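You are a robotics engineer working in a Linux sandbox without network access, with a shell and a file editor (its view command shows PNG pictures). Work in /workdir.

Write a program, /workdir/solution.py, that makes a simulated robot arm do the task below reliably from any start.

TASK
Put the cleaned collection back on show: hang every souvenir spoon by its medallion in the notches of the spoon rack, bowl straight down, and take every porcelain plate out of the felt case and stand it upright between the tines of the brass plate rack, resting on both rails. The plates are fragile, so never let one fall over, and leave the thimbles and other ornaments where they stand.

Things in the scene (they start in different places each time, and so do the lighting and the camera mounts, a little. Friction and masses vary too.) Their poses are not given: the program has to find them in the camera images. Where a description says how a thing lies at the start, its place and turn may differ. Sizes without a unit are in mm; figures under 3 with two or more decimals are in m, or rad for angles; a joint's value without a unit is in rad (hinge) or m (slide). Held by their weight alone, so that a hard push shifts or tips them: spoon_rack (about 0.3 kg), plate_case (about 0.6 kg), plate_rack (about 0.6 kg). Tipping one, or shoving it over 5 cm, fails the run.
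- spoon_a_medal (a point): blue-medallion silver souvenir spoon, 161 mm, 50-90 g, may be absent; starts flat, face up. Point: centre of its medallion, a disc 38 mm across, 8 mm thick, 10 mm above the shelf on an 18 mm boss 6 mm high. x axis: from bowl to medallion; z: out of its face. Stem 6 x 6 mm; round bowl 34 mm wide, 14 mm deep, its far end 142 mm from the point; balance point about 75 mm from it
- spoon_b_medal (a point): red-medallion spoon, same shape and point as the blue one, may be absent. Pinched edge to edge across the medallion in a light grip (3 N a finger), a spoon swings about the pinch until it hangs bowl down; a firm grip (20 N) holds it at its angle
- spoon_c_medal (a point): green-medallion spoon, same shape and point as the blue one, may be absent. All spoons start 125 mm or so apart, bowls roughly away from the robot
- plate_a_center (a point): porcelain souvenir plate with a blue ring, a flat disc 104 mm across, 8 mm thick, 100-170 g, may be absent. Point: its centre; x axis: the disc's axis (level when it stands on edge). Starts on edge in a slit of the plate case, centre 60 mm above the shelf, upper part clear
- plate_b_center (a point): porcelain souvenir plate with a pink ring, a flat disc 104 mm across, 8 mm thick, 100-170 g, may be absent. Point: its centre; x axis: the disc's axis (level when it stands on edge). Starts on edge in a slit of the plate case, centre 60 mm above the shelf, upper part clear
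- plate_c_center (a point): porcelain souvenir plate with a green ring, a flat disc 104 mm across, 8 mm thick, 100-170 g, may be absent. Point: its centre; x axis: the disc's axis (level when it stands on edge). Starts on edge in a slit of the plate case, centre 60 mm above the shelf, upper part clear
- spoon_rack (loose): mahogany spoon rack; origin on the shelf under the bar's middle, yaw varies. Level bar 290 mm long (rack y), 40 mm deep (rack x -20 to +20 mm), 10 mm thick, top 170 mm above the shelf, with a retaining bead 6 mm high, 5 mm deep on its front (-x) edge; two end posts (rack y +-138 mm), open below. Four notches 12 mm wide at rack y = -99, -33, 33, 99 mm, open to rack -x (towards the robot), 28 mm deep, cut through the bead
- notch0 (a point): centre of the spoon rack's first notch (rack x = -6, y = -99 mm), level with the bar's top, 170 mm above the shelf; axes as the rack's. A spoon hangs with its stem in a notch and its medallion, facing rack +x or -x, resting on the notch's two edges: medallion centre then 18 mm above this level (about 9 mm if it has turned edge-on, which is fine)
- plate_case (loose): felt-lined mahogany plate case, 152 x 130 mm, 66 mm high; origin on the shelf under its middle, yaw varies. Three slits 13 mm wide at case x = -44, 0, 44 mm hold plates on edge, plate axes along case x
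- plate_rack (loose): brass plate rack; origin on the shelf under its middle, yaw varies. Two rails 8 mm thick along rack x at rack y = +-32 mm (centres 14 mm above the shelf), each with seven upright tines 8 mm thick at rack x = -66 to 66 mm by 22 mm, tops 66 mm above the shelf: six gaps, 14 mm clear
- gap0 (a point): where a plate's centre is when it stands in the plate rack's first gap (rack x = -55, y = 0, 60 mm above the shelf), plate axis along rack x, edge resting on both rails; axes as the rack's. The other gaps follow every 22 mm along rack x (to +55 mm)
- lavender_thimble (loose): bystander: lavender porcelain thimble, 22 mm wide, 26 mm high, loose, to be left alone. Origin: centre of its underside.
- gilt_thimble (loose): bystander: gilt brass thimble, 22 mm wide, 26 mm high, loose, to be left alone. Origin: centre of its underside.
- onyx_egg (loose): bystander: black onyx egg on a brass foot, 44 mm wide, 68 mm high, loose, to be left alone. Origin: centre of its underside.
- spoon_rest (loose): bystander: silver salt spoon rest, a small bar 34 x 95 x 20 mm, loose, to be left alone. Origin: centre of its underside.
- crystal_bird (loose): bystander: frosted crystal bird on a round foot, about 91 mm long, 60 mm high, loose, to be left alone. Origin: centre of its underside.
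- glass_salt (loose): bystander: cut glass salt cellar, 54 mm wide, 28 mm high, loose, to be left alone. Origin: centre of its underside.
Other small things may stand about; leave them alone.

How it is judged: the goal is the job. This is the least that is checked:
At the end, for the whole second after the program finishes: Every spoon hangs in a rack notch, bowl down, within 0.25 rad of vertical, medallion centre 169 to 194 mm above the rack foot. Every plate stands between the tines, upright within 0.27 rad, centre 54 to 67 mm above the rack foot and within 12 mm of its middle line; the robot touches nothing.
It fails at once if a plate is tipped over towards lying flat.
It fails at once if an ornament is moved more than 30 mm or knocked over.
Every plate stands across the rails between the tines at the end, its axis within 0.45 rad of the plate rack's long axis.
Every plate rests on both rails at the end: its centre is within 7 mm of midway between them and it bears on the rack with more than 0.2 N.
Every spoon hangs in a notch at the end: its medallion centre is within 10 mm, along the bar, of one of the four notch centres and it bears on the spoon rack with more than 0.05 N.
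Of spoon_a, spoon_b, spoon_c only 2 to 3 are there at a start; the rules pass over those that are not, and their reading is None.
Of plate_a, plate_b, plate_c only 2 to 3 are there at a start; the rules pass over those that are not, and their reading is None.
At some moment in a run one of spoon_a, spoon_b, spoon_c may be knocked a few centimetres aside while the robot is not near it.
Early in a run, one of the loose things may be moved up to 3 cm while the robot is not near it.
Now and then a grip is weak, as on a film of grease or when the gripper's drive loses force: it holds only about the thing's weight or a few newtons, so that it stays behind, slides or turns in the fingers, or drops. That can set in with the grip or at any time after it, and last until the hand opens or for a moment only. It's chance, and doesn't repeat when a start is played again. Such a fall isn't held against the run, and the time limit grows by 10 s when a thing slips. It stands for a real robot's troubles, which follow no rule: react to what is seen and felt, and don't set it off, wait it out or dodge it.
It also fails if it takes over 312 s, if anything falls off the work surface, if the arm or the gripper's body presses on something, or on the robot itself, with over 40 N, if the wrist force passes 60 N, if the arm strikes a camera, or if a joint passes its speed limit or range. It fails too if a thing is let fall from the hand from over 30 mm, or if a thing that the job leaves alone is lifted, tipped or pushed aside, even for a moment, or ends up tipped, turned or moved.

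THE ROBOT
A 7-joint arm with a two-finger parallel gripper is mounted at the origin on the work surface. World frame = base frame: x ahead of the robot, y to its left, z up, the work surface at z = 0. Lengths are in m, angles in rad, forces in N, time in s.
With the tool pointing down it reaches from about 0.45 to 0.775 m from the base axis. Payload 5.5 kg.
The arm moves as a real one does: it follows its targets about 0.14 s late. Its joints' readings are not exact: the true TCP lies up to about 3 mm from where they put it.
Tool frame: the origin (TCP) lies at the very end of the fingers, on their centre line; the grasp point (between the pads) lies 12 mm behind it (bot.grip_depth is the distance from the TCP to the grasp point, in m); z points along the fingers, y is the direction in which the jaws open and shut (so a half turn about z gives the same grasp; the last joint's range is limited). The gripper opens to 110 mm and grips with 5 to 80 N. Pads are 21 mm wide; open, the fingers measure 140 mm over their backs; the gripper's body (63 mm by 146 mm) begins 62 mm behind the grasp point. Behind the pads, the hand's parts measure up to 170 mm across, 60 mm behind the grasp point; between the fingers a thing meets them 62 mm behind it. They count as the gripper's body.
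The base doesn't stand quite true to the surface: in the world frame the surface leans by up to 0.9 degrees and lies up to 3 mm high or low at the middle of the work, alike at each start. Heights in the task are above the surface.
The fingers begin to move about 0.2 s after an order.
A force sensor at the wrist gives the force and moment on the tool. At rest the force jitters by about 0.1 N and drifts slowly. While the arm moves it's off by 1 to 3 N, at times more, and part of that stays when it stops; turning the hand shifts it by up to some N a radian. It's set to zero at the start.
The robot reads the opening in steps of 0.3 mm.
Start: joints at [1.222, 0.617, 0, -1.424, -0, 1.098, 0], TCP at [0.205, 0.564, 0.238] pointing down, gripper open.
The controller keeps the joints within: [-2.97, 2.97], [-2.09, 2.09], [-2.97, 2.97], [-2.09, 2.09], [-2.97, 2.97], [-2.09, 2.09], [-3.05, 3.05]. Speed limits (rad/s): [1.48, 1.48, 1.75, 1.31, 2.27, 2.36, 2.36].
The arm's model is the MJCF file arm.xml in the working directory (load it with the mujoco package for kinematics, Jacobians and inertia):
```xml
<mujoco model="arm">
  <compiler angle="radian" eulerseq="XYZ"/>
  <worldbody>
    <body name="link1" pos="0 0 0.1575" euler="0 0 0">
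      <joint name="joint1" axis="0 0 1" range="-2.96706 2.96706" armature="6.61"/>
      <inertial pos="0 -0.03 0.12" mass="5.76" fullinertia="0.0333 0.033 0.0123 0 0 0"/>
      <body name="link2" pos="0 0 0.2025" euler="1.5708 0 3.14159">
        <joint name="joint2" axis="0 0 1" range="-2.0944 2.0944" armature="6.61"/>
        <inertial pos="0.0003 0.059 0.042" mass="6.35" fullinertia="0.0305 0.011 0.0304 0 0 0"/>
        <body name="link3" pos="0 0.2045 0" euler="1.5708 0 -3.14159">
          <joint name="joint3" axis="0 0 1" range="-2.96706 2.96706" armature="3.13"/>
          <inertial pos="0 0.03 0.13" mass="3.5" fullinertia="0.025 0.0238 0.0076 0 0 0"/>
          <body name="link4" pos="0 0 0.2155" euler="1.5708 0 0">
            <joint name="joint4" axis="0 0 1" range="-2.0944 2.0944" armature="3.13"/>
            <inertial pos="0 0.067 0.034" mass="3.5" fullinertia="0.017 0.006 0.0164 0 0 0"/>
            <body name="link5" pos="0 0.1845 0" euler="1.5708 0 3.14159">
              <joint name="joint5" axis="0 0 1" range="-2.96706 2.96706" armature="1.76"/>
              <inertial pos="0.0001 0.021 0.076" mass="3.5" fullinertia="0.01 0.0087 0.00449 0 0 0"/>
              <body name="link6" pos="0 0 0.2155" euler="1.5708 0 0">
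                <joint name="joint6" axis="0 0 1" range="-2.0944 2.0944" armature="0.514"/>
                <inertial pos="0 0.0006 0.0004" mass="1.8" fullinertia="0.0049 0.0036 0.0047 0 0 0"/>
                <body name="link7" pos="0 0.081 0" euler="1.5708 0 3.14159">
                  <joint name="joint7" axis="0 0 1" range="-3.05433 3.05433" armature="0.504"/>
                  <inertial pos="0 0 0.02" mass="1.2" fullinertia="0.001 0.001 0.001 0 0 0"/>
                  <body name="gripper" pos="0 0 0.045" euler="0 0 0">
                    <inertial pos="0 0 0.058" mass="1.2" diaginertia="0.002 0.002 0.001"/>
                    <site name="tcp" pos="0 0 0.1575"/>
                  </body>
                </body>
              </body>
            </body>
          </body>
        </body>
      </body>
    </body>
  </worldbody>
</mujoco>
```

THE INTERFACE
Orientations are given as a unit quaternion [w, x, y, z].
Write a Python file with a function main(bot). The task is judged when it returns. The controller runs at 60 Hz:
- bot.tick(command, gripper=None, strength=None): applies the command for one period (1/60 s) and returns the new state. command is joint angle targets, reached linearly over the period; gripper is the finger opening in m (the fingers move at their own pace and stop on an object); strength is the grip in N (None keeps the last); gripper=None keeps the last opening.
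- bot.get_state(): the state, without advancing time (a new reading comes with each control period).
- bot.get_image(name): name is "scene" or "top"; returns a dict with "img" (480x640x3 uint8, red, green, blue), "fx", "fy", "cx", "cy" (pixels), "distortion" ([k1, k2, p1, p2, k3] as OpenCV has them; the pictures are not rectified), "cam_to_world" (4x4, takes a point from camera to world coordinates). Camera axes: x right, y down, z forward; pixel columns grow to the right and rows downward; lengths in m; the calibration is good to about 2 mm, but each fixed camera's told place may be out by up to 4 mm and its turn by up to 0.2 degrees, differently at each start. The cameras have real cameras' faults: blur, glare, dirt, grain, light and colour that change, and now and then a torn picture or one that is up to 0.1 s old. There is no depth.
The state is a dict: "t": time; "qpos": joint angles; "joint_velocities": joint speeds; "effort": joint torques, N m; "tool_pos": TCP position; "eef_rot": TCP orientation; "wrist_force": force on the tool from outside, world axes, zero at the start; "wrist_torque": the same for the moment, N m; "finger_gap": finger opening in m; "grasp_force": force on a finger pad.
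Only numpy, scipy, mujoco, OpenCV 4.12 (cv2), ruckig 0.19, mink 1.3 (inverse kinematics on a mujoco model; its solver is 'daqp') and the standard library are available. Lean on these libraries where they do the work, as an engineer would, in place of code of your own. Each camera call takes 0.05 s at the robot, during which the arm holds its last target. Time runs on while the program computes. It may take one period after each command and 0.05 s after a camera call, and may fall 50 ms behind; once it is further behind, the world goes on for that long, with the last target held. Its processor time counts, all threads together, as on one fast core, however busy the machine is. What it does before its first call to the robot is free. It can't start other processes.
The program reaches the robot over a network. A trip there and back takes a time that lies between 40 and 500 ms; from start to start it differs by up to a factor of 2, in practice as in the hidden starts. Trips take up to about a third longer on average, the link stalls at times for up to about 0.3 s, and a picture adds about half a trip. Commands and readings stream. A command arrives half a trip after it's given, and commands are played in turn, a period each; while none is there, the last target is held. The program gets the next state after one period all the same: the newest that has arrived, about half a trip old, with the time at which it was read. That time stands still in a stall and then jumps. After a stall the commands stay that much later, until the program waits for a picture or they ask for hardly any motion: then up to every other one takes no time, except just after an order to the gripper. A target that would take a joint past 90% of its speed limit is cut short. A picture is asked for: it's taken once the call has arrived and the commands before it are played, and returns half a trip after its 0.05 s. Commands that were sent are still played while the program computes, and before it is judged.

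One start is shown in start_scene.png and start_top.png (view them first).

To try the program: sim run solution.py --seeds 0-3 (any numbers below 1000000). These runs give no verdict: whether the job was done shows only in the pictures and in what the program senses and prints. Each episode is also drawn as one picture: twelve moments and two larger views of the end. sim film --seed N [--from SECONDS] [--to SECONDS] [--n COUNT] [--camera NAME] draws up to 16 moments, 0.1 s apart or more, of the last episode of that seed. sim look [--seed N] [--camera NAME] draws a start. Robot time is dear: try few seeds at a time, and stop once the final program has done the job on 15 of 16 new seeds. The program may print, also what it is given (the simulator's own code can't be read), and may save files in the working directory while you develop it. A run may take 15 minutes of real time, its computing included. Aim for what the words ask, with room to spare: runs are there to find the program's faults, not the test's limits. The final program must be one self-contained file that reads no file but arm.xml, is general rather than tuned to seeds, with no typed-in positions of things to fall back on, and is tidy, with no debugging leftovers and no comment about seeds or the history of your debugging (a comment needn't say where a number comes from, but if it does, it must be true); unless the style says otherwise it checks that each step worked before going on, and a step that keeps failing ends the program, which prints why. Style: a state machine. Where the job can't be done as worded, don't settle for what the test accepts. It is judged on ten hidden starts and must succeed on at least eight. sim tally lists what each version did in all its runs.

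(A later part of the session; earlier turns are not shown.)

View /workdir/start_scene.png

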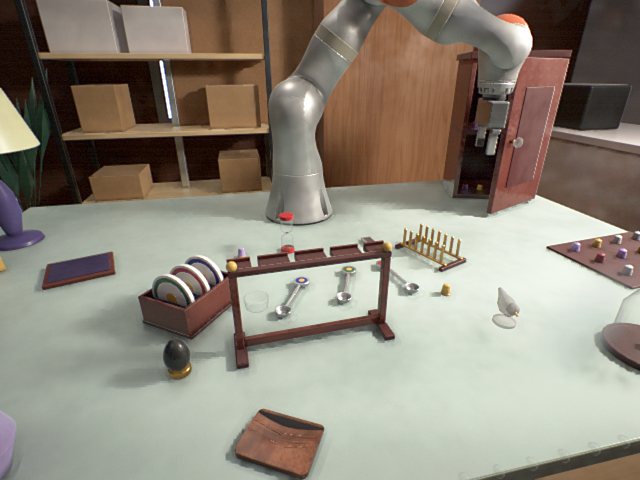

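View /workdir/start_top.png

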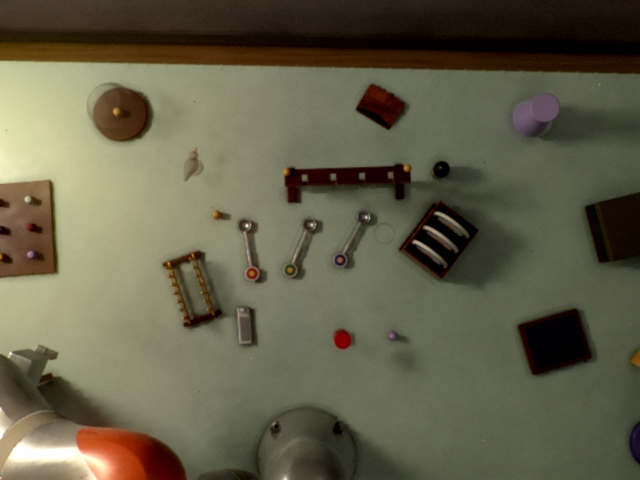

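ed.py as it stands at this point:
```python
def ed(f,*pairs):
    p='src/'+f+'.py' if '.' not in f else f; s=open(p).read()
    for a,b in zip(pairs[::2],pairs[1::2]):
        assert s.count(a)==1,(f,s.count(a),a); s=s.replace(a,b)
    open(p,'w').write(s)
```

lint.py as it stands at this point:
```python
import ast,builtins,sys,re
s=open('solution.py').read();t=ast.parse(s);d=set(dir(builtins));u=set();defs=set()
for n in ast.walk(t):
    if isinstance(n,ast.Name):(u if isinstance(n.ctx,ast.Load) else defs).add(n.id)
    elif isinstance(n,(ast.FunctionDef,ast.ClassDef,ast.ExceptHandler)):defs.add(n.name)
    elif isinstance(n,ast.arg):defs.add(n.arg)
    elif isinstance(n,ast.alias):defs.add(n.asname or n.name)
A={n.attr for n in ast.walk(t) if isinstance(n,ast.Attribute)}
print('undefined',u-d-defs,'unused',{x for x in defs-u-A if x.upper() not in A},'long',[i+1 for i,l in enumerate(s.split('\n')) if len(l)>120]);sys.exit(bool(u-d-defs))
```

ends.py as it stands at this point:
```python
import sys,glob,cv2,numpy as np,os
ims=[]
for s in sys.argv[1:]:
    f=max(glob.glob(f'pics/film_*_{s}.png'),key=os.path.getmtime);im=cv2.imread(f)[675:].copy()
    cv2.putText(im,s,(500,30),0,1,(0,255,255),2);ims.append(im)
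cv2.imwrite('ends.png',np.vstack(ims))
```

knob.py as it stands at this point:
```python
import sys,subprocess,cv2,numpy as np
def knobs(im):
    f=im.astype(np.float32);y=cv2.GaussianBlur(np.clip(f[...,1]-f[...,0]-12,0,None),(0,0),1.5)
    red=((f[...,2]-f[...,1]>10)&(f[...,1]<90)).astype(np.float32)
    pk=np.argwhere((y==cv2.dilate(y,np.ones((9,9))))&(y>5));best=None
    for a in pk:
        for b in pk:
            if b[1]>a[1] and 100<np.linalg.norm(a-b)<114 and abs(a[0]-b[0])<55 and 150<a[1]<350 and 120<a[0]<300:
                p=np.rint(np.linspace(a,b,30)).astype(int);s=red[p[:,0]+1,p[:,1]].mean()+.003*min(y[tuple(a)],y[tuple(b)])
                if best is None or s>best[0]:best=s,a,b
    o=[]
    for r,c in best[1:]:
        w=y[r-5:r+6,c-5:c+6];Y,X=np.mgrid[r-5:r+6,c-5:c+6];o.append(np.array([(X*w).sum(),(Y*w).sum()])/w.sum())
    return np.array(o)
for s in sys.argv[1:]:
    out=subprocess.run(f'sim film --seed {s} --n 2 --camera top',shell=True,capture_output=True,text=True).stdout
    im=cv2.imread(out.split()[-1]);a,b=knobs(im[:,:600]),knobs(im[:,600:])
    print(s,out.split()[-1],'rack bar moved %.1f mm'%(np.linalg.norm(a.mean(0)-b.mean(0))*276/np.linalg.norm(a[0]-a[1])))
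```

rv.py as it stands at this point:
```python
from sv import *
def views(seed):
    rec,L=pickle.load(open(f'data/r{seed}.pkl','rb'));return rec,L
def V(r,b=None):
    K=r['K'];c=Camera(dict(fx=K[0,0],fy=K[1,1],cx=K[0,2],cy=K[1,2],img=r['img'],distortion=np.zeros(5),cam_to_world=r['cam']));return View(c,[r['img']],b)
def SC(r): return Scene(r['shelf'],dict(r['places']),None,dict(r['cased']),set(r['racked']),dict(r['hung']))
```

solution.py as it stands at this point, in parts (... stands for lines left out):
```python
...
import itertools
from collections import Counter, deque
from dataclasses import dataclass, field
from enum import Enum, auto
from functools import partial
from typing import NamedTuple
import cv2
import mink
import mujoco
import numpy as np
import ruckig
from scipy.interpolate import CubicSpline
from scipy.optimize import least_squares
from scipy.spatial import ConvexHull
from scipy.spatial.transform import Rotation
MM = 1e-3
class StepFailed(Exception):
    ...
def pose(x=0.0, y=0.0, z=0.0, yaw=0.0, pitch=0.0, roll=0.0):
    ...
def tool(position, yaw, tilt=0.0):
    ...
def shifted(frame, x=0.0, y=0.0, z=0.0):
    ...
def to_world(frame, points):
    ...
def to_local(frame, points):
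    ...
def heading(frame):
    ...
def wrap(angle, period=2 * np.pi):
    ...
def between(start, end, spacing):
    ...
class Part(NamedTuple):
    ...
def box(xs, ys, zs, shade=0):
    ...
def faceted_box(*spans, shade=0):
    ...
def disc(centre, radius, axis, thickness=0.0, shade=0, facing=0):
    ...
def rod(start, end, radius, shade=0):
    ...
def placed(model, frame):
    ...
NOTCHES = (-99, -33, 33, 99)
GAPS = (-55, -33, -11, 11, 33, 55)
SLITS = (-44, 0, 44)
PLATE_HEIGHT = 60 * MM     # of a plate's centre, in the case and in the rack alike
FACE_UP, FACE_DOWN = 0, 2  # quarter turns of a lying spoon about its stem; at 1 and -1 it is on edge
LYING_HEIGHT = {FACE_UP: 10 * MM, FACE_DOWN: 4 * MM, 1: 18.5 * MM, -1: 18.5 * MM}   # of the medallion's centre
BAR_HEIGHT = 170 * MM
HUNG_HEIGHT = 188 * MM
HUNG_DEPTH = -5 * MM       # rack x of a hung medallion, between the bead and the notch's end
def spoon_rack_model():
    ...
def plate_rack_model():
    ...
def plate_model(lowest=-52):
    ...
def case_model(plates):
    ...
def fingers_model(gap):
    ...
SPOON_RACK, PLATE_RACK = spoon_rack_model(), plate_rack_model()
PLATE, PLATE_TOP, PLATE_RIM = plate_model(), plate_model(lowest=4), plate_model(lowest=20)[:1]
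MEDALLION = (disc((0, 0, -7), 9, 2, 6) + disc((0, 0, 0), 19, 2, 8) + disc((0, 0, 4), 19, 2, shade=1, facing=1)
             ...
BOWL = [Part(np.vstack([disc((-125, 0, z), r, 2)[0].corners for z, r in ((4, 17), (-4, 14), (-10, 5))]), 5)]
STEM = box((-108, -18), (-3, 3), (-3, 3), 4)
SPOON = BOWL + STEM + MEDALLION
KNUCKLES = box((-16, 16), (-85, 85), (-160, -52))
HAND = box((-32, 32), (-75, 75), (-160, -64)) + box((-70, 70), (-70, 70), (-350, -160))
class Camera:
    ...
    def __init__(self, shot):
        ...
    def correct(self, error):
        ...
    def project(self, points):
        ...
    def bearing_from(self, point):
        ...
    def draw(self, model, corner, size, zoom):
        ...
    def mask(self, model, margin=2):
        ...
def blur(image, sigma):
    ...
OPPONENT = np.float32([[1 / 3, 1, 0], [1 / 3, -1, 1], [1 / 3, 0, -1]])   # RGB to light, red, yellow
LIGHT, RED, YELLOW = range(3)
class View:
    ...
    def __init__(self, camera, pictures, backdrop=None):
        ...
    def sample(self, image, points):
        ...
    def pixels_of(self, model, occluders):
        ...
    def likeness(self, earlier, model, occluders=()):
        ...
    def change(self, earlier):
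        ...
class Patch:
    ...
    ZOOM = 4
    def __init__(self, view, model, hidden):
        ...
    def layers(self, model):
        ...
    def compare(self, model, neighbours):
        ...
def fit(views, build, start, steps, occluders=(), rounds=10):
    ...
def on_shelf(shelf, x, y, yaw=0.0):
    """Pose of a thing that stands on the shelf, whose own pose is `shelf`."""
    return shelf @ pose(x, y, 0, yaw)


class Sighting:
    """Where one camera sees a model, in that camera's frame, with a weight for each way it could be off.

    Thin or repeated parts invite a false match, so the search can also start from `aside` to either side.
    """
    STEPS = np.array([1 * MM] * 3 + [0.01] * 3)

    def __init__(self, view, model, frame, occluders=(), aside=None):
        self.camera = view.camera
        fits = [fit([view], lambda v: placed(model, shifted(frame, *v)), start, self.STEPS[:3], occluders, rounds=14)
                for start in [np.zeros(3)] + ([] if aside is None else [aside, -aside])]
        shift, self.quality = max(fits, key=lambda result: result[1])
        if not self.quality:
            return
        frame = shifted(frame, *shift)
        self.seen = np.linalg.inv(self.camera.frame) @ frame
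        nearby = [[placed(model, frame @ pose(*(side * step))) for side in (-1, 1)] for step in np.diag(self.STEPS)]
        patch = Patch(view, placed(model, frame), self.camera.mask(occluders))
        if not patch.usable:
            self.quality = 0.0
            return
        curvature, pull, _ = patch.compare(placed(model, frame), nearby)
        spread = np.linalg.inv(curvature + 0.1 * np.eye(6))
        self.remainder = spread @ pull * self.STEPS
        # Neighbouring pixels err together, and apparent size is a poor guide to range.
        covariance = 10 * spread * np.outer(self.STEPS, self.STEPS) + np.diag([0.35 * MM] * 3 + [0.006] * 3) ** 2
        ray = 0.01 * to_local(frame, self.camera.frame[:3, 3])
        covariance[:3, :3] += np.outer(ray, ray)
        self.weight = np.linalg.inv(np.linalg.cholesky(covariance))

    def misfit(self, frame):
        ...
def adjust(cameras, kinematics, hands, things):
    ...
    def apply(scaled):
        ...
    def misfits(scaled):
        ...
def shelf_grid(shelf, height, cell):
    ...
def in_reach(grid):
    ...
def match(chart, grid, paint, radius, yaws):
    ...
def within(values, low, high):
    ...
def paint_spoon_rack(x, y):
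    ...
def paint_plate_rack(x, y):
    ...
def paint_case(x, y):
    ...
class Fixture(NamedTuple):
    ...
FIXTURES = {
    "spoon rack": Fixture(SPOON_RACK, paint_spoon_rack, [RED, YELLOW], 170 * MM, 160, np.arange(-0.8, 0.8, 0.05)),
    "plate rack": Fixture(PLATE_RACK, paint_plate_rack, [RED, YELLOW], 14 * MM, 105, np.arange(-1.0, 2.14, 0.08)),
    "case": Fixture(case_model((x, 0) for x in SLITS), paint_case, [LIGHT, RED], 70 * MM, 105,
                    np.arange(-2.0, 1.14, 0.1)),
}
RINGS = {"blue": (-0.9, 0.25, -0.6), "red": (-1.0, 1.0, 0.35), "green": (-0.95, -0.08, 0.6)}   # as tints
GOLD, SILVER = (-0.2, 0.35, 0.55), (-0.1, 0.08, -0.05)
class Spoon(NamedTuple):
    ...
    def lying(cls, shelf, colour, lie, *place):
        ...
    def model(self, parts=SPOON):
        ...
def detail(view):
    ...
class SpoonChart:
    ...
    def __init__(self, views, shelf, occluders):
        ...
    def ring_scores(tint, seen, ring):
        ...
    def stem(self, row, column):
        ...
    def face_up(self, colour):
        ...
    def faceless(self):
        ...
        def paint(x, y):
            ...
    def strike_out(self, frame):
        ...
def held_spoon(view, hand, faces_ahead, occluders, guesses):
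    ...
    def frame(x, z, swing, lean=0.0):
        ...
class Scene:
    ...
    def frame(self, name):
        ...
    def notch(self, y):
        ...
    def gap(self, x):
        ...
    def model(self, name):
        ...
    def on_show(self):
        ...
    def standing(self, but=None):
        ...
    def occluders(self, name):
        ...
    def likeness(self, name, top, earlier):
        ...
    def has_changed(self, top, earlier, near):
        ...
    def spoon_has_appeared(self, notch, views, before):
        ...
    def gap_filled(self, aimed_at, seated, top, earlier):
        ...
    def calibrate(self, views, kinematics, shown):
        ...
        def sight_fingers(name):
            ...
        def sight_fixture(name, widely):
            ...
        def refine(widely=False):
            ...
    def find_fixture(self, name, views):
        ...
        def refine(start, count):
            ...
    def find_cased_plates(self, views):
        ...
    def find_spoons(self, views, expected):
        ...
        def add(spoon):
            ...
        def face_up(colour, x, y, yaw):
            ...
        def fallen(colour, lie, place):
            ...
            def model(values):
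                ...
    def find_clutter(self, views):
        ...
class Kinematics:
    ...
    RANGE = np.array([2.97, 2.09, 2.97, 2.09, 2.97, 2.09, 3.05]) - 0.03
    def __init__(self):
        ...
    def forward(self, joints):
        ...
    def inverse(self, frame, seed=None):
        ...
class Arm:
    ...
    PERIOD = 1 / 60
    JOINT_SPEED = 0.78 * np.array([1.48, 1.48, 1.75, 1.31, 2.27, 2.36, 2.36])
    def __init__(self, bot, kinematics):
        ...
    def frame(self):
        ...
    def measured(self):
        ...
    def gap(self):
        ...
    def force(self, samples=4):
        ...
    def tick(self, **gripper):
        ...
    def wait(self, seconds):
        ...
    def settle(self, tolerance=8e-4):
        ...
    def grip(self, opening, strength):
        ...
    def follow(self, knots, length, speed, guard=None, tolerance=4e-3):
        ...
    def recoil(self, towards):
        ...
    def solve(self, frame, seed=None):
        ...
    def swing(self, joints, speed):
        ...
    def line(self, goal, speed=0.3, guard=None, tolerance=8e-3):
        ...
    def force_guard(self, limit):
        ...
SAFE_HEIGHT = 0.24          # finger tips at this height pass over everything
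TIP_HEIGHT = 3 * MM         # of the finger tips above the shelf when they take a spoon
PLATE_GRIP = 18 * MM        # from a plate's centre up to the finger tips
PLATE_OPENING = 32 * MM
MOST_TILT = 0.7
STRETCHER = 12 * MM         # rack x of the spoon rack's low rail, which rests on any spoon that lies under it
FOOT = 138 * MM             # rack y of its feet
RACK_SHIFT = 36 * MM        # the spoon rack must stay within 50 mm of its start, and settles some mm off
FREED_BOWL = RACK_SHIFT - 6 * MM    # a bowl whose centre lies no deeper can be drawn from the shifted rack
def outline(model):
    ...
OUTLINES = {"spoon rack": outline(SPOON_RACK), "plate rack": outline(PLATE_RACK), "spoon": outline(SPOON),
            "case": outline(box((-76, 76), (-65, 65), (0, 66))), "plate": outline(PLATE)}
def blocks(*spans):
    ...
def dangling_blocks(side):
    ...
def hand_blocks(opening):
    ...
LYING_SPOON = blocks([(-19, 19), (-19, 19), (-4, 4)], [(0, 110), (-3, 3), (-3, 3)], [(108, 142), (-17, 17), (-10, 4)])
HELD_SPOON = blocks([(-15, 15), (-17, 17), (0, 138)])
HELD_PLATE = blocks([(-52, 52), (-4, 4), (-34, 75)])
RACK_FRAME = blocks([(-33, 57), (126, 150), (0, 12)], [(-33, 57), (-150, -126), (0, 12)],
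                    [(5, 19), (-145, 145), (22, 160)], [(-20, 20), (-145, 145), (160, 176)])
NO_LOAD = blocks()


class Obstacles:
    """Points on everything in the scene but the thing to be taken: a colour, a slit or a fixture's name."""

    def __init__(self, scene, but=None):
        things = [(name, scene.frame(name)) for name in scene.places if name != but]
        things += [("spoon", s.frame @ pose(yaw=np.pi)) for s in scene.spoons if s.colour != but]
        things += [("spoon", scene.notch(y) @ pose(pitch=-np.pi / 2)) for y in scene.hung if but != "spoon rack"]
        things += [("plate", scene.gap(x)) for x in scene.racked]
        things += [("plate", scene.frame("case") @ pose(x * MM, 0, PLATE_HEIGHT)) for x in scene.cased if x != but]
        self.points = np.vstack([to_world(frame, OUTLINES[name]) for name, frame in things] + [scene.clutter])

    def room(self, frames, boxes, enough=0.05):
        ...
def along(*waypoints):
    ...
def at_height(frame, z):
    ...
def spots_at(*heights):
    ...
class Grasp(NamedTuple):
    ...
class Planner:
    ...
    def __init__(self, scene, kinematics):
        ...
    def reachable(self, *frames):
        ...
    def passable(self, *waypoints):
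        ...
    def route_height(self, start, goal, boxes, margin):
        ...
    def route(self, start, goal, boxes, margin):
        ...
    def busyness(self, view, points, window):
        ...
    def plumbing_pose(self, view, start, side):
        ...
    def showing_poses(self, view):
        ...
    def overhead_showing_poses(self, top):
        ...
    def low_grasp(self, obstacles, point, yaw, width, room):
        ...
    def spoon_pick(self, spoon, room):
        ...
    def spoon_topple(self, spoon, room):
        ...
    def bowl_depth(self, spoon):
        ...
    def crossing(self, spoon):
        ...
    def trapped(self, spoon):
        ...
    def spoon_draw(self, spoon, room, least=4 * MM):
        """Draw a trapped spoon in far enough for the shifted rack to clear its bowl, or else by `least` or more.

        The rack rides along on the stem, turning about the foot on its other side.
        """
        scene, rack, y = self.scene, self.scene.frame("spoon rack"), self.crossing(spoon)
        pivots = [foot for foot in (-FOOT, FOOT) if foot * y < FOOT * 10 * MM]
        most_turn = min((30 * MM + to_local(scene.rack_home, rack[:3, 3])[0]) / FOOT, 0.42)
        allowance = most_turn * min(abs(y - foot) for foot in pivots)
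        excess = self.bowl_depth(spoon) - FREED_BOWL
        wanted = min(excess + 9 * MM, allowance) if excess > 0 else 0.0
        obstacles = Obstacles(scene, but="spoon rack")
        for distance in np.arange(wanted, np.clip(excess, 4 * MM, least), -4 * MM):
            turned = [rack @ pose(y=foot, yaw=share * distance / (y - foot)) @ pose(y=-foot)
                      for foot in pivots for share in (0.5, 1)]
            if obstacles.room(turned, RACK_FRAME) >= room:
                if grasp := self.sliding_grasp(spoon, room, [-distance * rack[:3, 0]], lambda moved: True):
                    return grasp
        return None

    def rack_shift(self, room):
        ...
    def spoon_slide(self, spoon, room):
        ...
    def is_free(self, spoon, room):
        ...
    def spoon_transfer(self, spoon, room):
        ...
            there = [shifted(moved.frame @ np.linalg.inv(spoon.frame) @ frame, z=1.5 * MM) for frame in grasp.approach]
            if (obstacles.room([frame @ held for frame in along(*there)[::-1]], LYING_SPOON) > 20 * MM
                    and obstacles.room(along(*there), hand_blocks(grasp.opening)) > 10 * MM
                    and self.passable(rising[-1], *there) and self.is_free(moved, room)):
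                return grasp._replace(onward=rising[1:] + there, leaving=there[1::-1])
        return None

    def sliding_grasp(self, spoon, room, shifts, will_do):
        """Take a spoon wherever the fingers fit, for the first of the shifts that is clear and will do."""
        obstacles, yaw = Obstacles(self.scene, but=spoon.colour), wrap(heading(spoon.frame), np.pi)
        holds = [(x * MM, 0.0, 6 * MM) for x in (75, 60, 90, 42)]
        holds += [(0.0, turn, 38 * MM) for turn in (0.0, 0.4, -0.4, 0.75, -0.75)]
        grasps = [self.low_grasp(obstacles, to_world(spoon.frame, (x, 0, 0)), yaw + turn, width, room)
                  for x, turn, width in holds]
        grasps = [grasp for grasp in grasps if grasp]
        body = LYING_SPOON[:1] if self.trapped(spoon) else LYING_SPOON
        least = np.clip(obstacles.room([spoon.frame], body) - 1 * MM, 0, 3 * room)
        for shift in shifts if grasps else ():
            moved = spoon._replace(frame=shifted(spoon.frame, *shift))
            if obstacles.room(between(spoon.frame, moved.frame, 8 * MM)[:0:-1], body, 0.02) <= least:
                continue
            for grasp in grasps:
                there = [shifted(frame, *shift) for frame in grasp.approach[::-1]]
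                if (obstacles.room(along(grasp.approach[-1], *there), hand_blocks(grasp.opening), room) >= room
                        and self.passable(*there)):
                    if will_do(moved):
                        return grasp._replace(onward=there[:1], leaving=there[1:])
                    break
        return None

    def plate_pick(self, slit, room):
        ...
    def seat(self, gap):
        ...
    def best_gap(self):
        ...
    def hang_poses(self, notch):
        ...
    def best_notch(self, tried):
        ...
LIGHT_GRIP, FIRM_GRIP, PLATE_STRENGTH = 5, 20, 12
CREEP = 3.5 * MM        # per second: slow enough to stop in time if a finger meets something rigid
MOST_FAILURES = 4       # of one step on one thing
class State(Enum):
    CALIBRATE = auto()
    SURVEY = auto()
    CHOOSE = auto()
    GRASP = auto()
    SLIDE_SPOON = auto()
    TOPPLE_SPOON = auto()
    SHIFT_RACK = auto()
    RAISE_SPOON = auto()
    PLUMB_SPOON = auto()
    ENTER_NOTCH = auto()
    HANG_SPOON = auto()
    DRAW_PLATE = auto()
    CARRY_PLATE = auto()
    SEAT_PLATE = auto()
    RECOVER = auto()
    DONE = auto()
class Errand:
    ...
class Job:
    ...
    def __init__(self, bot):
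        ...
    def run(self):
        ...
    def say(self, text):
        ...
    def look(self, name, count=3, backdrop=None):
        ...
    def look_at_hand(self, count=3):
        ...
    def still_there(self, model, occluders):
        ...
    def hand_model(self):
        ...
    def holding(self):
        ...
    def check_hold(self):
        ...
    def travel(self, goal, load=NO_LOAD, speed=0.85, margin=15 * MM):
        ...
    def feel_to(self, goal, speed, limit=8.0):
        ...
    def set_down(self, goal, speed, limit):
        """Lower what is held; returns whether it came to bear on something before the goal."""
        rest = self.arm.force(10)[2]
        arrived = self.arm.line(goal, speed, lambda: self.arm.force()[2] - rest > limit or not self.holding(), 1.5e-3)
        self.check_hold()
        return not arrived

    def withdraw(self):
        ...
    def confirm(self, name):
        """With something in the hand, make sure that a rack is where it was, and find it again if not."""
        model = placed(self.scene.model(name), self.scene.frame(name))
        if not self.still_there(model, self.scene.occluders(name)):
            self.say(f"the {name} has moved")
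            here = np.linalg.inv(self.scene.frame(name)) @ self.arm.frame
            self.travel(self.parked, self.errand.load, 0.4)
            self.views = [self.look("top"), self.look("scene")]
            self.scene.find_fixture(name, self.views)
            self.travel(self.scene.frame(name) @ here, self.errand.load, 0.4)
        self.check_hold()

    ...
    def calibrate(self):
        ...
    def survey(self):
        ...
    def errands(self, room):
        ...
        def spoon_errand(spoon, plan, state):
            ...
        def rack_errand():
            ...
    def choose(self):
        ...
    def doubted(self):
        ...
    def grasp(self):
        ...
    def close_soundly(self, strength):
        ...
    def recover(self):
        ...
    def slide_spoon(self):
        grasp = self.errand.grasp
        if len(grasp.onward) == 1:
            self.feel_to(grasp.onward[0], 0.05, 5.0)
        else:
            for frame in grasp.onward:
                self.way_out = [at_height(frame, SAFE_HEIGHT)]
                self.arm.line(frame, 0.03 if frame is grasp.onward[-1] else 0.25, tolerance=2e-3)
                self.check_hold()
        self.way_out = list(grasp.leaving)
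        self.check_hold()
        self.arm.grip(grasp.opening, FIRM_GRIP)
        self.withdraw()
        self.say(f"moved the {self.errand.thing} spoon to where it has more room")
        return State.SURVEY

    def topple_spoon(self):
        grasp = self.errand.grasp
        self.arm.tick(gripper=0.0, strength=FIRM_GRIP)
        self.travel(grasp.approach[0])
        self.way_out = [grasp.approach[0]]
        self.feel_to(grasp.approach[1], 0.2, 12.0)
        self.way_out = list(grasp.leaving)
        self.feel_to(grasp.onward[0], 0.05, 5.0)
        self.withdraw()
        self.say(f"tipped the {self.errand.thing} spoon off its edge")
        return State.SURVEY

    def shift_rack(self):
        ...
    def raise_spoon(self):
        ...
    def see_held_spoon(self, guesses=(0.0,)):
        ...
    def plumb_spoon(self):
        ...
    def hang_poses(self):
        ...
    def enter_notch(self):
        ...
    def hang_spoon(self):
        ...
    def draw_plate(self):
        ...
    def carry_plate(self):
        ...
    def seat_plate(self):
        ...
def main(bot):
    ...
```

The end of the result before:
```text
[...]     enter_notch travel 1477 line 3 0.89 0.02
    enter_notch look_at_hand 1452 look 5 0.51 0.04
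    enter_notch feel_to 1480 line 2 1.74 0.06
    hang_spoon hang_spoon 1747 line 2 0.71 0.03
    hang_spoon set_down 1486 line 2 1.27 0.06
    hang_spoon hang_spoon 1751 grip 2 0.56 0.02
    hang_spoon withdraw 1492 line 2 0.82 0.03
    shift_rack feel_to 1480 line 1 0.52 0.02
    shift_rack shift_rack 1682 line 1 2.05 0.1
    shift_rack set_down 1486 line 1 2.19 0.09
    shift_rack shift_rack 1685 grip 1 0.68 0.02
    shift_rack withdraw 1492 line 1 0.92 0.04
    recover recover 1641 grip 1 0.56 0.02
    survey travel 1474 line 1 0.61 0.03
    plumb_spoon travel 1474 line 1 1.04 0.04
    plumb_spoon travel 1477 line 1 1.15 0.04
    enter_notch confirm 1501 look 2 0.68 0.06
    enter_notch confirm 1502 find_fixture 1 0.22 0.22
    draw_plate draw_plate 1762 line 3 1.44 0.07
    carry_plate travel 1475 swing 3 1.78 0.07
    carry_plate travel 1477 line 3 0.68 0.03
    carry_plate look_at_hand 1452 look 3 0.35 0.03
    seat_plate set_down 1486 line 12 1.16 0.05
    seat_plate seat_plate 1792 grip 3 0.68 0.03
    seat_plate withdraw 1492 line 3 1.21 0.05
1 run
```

```bash
cd /workdir && cp dev0.txt dev.txt; python - <<'E'
from ed import ed
ed('30_calib','''        fits = [fit([view], lambda v: placed(model, shifted(frame, *v)), start, self.STEPS[:3], occluders, rounds=14)
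                for start in [np.zeros(3)] + ([] if aside is None else [aside, -aside])]
''','''        search = partial(fit, [view], lambda v: placed(model, shifted(frame, *v)),
                         steps=self.STEPS[:3], occluders=occluders, rounds=14)
        fits = [search(np.zeros(3))]
        if aside is not None and fits[0][1] < 0.85:
            fits += [search(aside), search(-aside)]
''','''so the search can also start from `aside` to either side.''','''so a middling one is tried again from `aside` to either side.''')
E
cat src/*.py | grep -v '#DBG' > solution.py; python lint.py; cat > batch.sh <<'E'
sim run solution.py --seeds $(echo $@ | tr ' ' ,) | sed 's/(forces smoothed.*limit)//' | tee -a final.log | grep -v -e drawn -e printed: -e 'hangs in' -e 'stands in'
python ends.py $1 $2 $3; cp ends.png e1.png; sim tally | tail -1; python knob.py $@; md5sum solution.py
if [ $# -gt 3 ]; then python ends.py $4 $5 $6; fi
E
sh batch.sh 221 225
```

View /workdir/e1.png

```text
undefined set() unused {'_', 'main', '__init__'} long []
seed 221: ran (166.57 s, 10.78 s of it while the program computed)
  peaks : {'wrist_N': 21.47, 'joint_speed': 0.78}
    162.7 s  done: 2 spoons hang and 3 plates stand
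seed 225: ran (284.18 s, 20.93 s of it while the program computed)
  peaks : {'wrist_N': 21.89, 'joint_speed': 0.78}
     47.9 s  RAISE_SPOON failed: the thing is not in the hand (opening 0.6 mm)
     95.2 s  moved the spoon rack to free a spoon that lay under it
    110.3 s  SLIDE_SPOON failed: met something on the way
    130.0 s  moved the red spoon to where it has more room
    145.2 s  moved the spoon rack to free a spoon that lay under it
    157.4 s  the grip is weak; taking hold again
    280.6 s  done: 3 spoons hang and 3 plates stand
2 run
version 23, solution.py as it stands: 2 runs, on seeds 221,225; peak wrist force 22 N, highest fall 10 mm, largest shift of a thing to be left alone 0 mm
221 /workdir/pics/part_81_221.png rack bar moved 15.9 mm
225 /workdir/pics/part_82_225.png rack bar moved 35.8 mm
5256b64c8171a91a70cf56e0f874b325  solution.py
```

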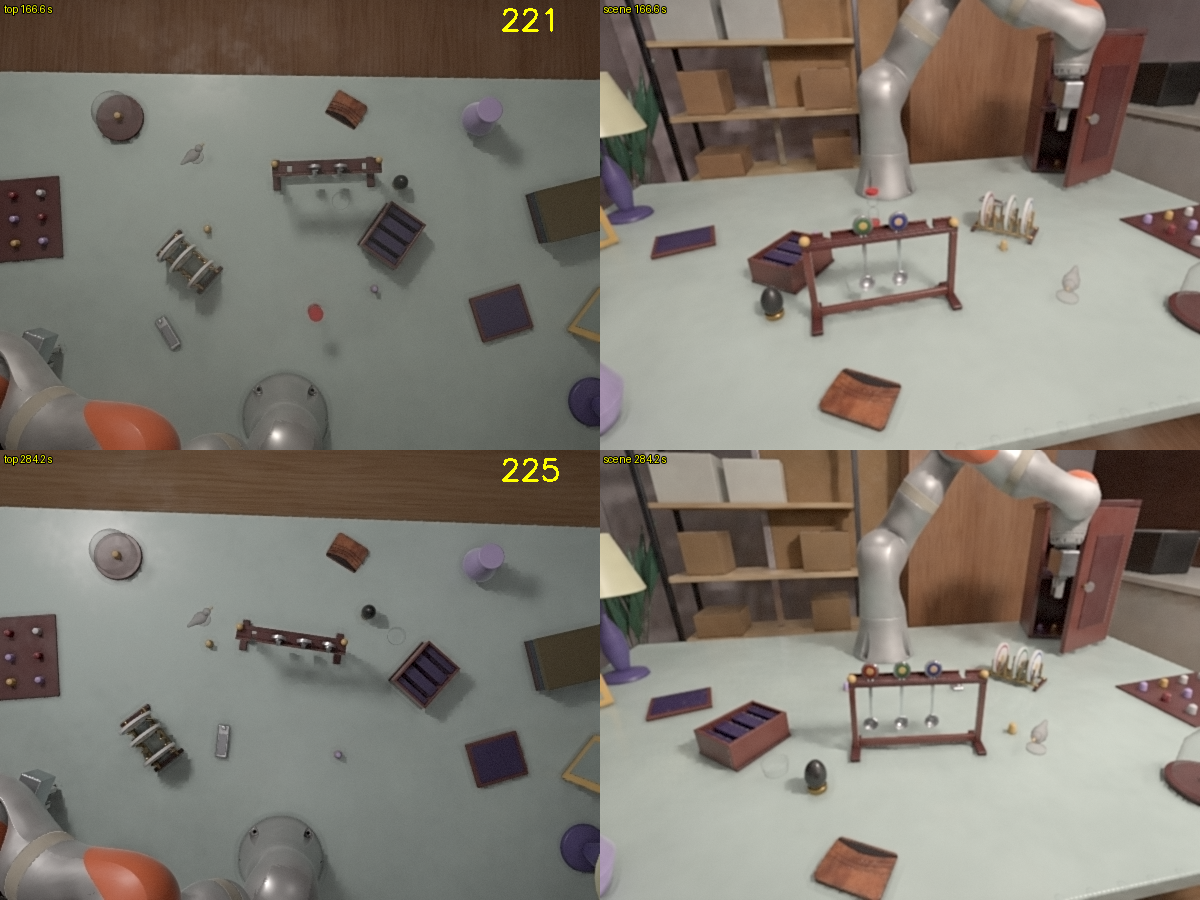

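```bash
cd /workdir && python - <<'E'
import subprocess,cv2,numpy as np
o=[]
ts=[107,108.5,109.2,109.8,110.4,111.2,111.8,112.3,112.8,113.4,116,132]
for a,b in zip(ts[::2],ts[1::2]):
    im=cv2.imread(subprocess.run(f'sim film --seed 225 --from {a} --to {b} --n 2 --camera scene',shell=True,capture_output=True,text=True).stdout.split()[-1])
    for k in (0,600):
        c=cv2.resize(im[140:330,k+220:k+420],None,fx=2,fy=2,interpolation=cv2.INTER_CUBIC);c[:14,:80]=im[:14,k:k+80];o.append(c)
cv2.imwrite('t.png',np.vstack([np.hstack(o[i:i+3]) for i in range(0,len(o),3)]))
E
```

View /workdir/t.png

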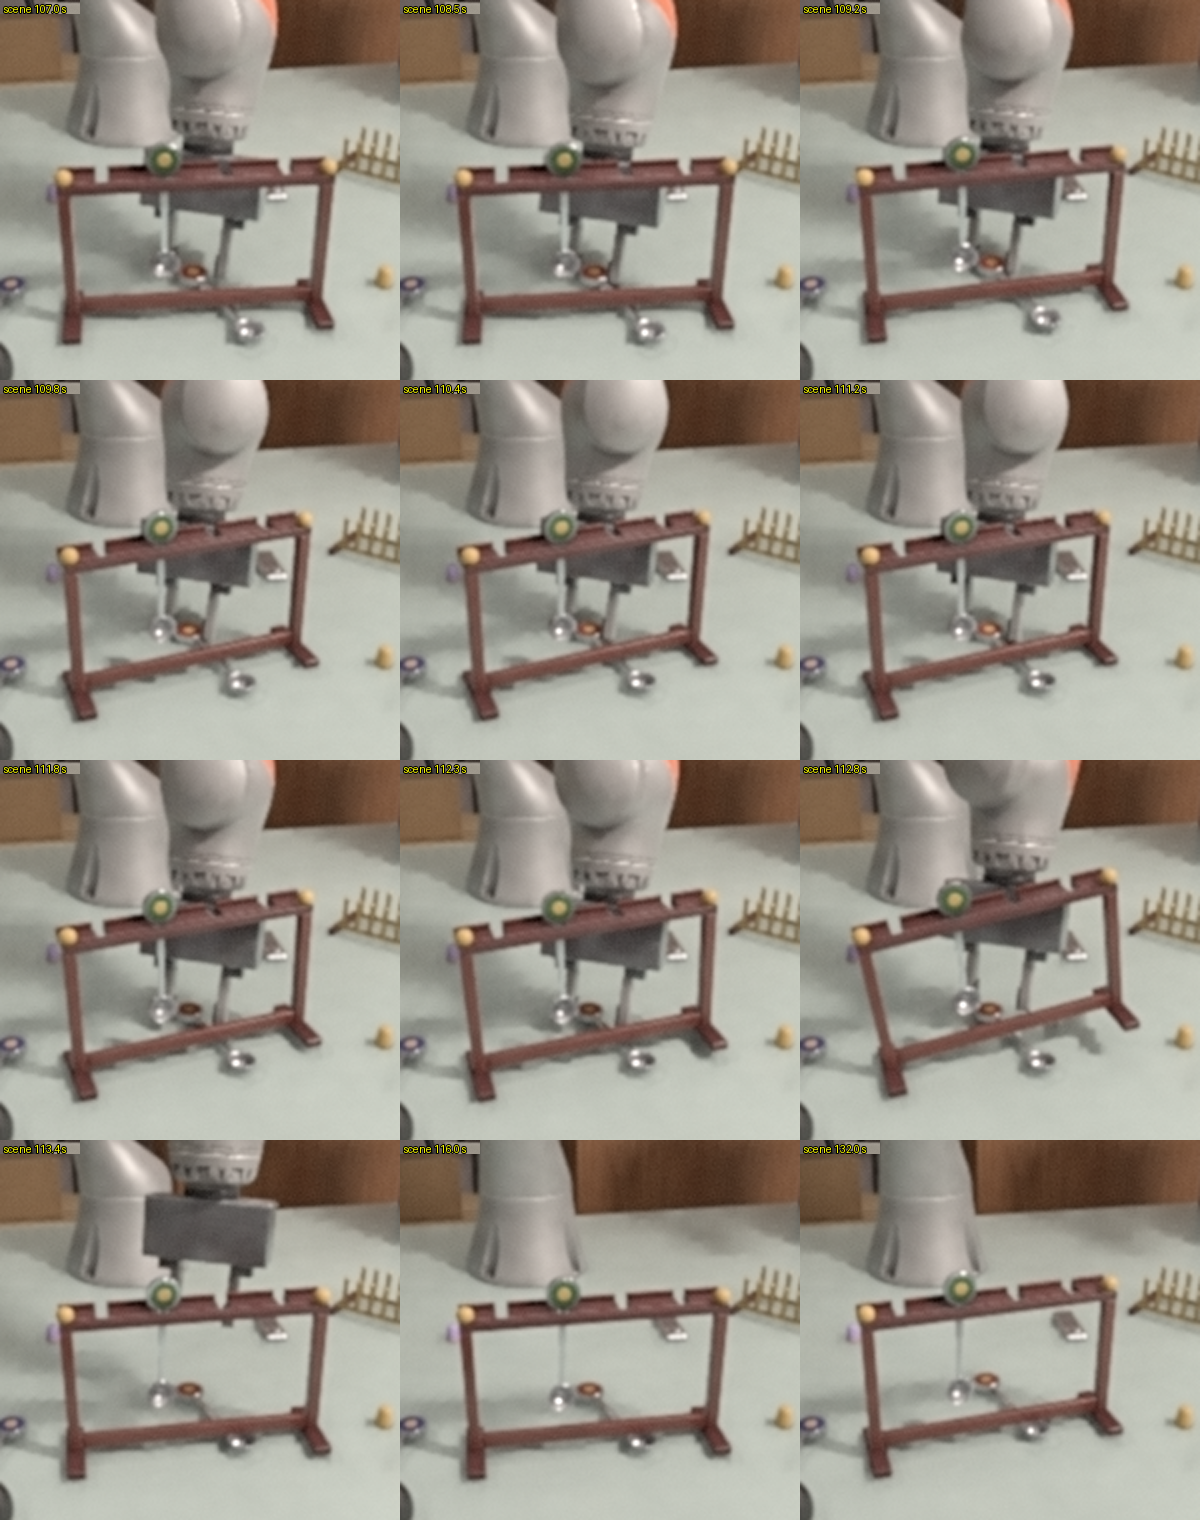

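```bash
cd /workdir && python - <<'E'
from ed import ed
ed('60_plan','''        obstacles = Obstacles(scene, but="spoon rack")
        for distance''','''        obstacles = Obstacles(scene, but="spoon rack")
        hung = [to_world(pose(HUNG_DEPTH, n * MM, HUNG_HEIGHT, 0, -np.pi / 2), OUTLINES["spoon"]) for n in scene.hung]
        riding = np.vstack([OUTLINES["spoon rack"], *hung])
        for distance''','''                if grasp := self.sliding_grasp(spoon, room, [-distance * rack[:3, 0]], lambda moved: True):
''','''                shift = -distance * rack[:3, 0]
                closing_in = [to_world(frame, riding) - shift for frame in turned[1::2]]
                if grasp := self.sliding_grasp(spoon, room, [shift], lambda moved: True, closing_in):
''','''shifts, will_do):
        """Take a spoon wherever the fingers fit, for the first of the shifts that is clear and will do."""
''','''shifts, will_do, closing_in=()):
        """Take a spoon wherever the fingers fit, for the first of the shifts that is clear and will do.

        `closing_in` holds points on what is dragged along, where they will end up as seen from the spoon.
        """
''','''        grasps = [self.low_grasp(obstacles, to_world(spoon.frame, (x, 0, 0)), yaw + turn, width, room)
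''','''        around = Obstacles(self.scene, but=spoon.colour, more=closing_in)
        grasps = [self.low_grasp(around, to_world(spoon.frame, (x, 0, 0)), yaw + turn, width, room)
''','''    def __init__(self, scene, but=None):''','''    def __init__(self, scene, but=None, more=()):''',
'''in things] + [scene.clutter])''','''in things] + [scene.clutter, *more])''')
ed('70_job','''            self.feel_to(grasp.onward[0], 0.05, 5.0)
        else:
            for''','''            try:
                self.feel_to(grasp.onward[0], 0.05, 5.0)
            finally:   # the spoon rack may have followed, so leave from wherever the hand has got to
                shift = (self.arm.frame - grasp.approach[-1])[:3, 3]
                self.way_out = [shifted(frame, *shift) for frame in grasp.approach[1::-1]]
        else:
            for''','''                self.check_hold()
        self.way_out = list(grasp.leaving)
''','''                self.check_hold()
            self.way_out = list(grasp.leaving)
''')
ed('60_plan','grasp._replace(onward=there[:1], leaving=there[1:])','grasp._replace(onward=there[:1])')
E
cat src/*.py | grep -v '#DBG' > solution.py; python lint.py; export OMP_NUM_THREADS=1 OPENBLAS_NUM_THREADS=1
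python - <<'E'
from rv import *
for s in (203,222):
    rec,L=views(s);r=[r for r in rec if r['st']=='choose'][0];vs=[V(x) for x in rec if x['st']=='survey'][:2];sc=SC(r);sc.find_spoons(vs,set());sc.find_clutter(vs);pickle.dump((sc,vs),open(f'data/pv{s}.pkl','wb'))
E
python ps.py 1 8 19 32 33 43 203 222
```

```text
undefined set() unused {'main', '_', '__init__'} long []
1 ddRHHdRHppp(276,c11,f27) sHRdRHpppd STUCK(269,c68,f33) RHHddRHppp(260,c9,f11) sHRdddRHdRdRHppp(356,c23,f22)
8 dRHHHppp(227,c1,f20) dRHHHppp(227,c1,f9) HHRdRHppp(244,c7,f6) RHsHHppp(227,c1)
19 dRHHppp(197,c1,f9) HRdRdRHppp(242,c1,f21) dRHHppp(197,c1,f11) HRdRHppp(212,c1,f24)
32 dRHHppp(197,c1,f14) HdRHppp(197,c1,f29) dRHHppp(197,c1,f10) dRsHHppp(212,c2,f4)
33 dRHHHppp(227,c1,f13) dRHHHppp(227,c1,f10) dRHHHppp(227,c1,f22) RHHHppp(212,c1)
43 dRHtHppp(217,c1,f11) RHtHppp(202,c1) tHRdRdRHppp(265,c8,f16) dRHtHppp(217,c1,f19)
203 HHRdRdRHppp(276,c10,f14) HHRdRdRHppp(275,c9,f13) HsHRdRdRHppp(290,c10,f13) HsHRdRdRHppp(291,c10,f12)
222 dHRHppp(197,c1,f27) dRHHppp(197,c1,f27) dRHHppp(197,c1,f29) dRHHppp(197,c1,f22)
```

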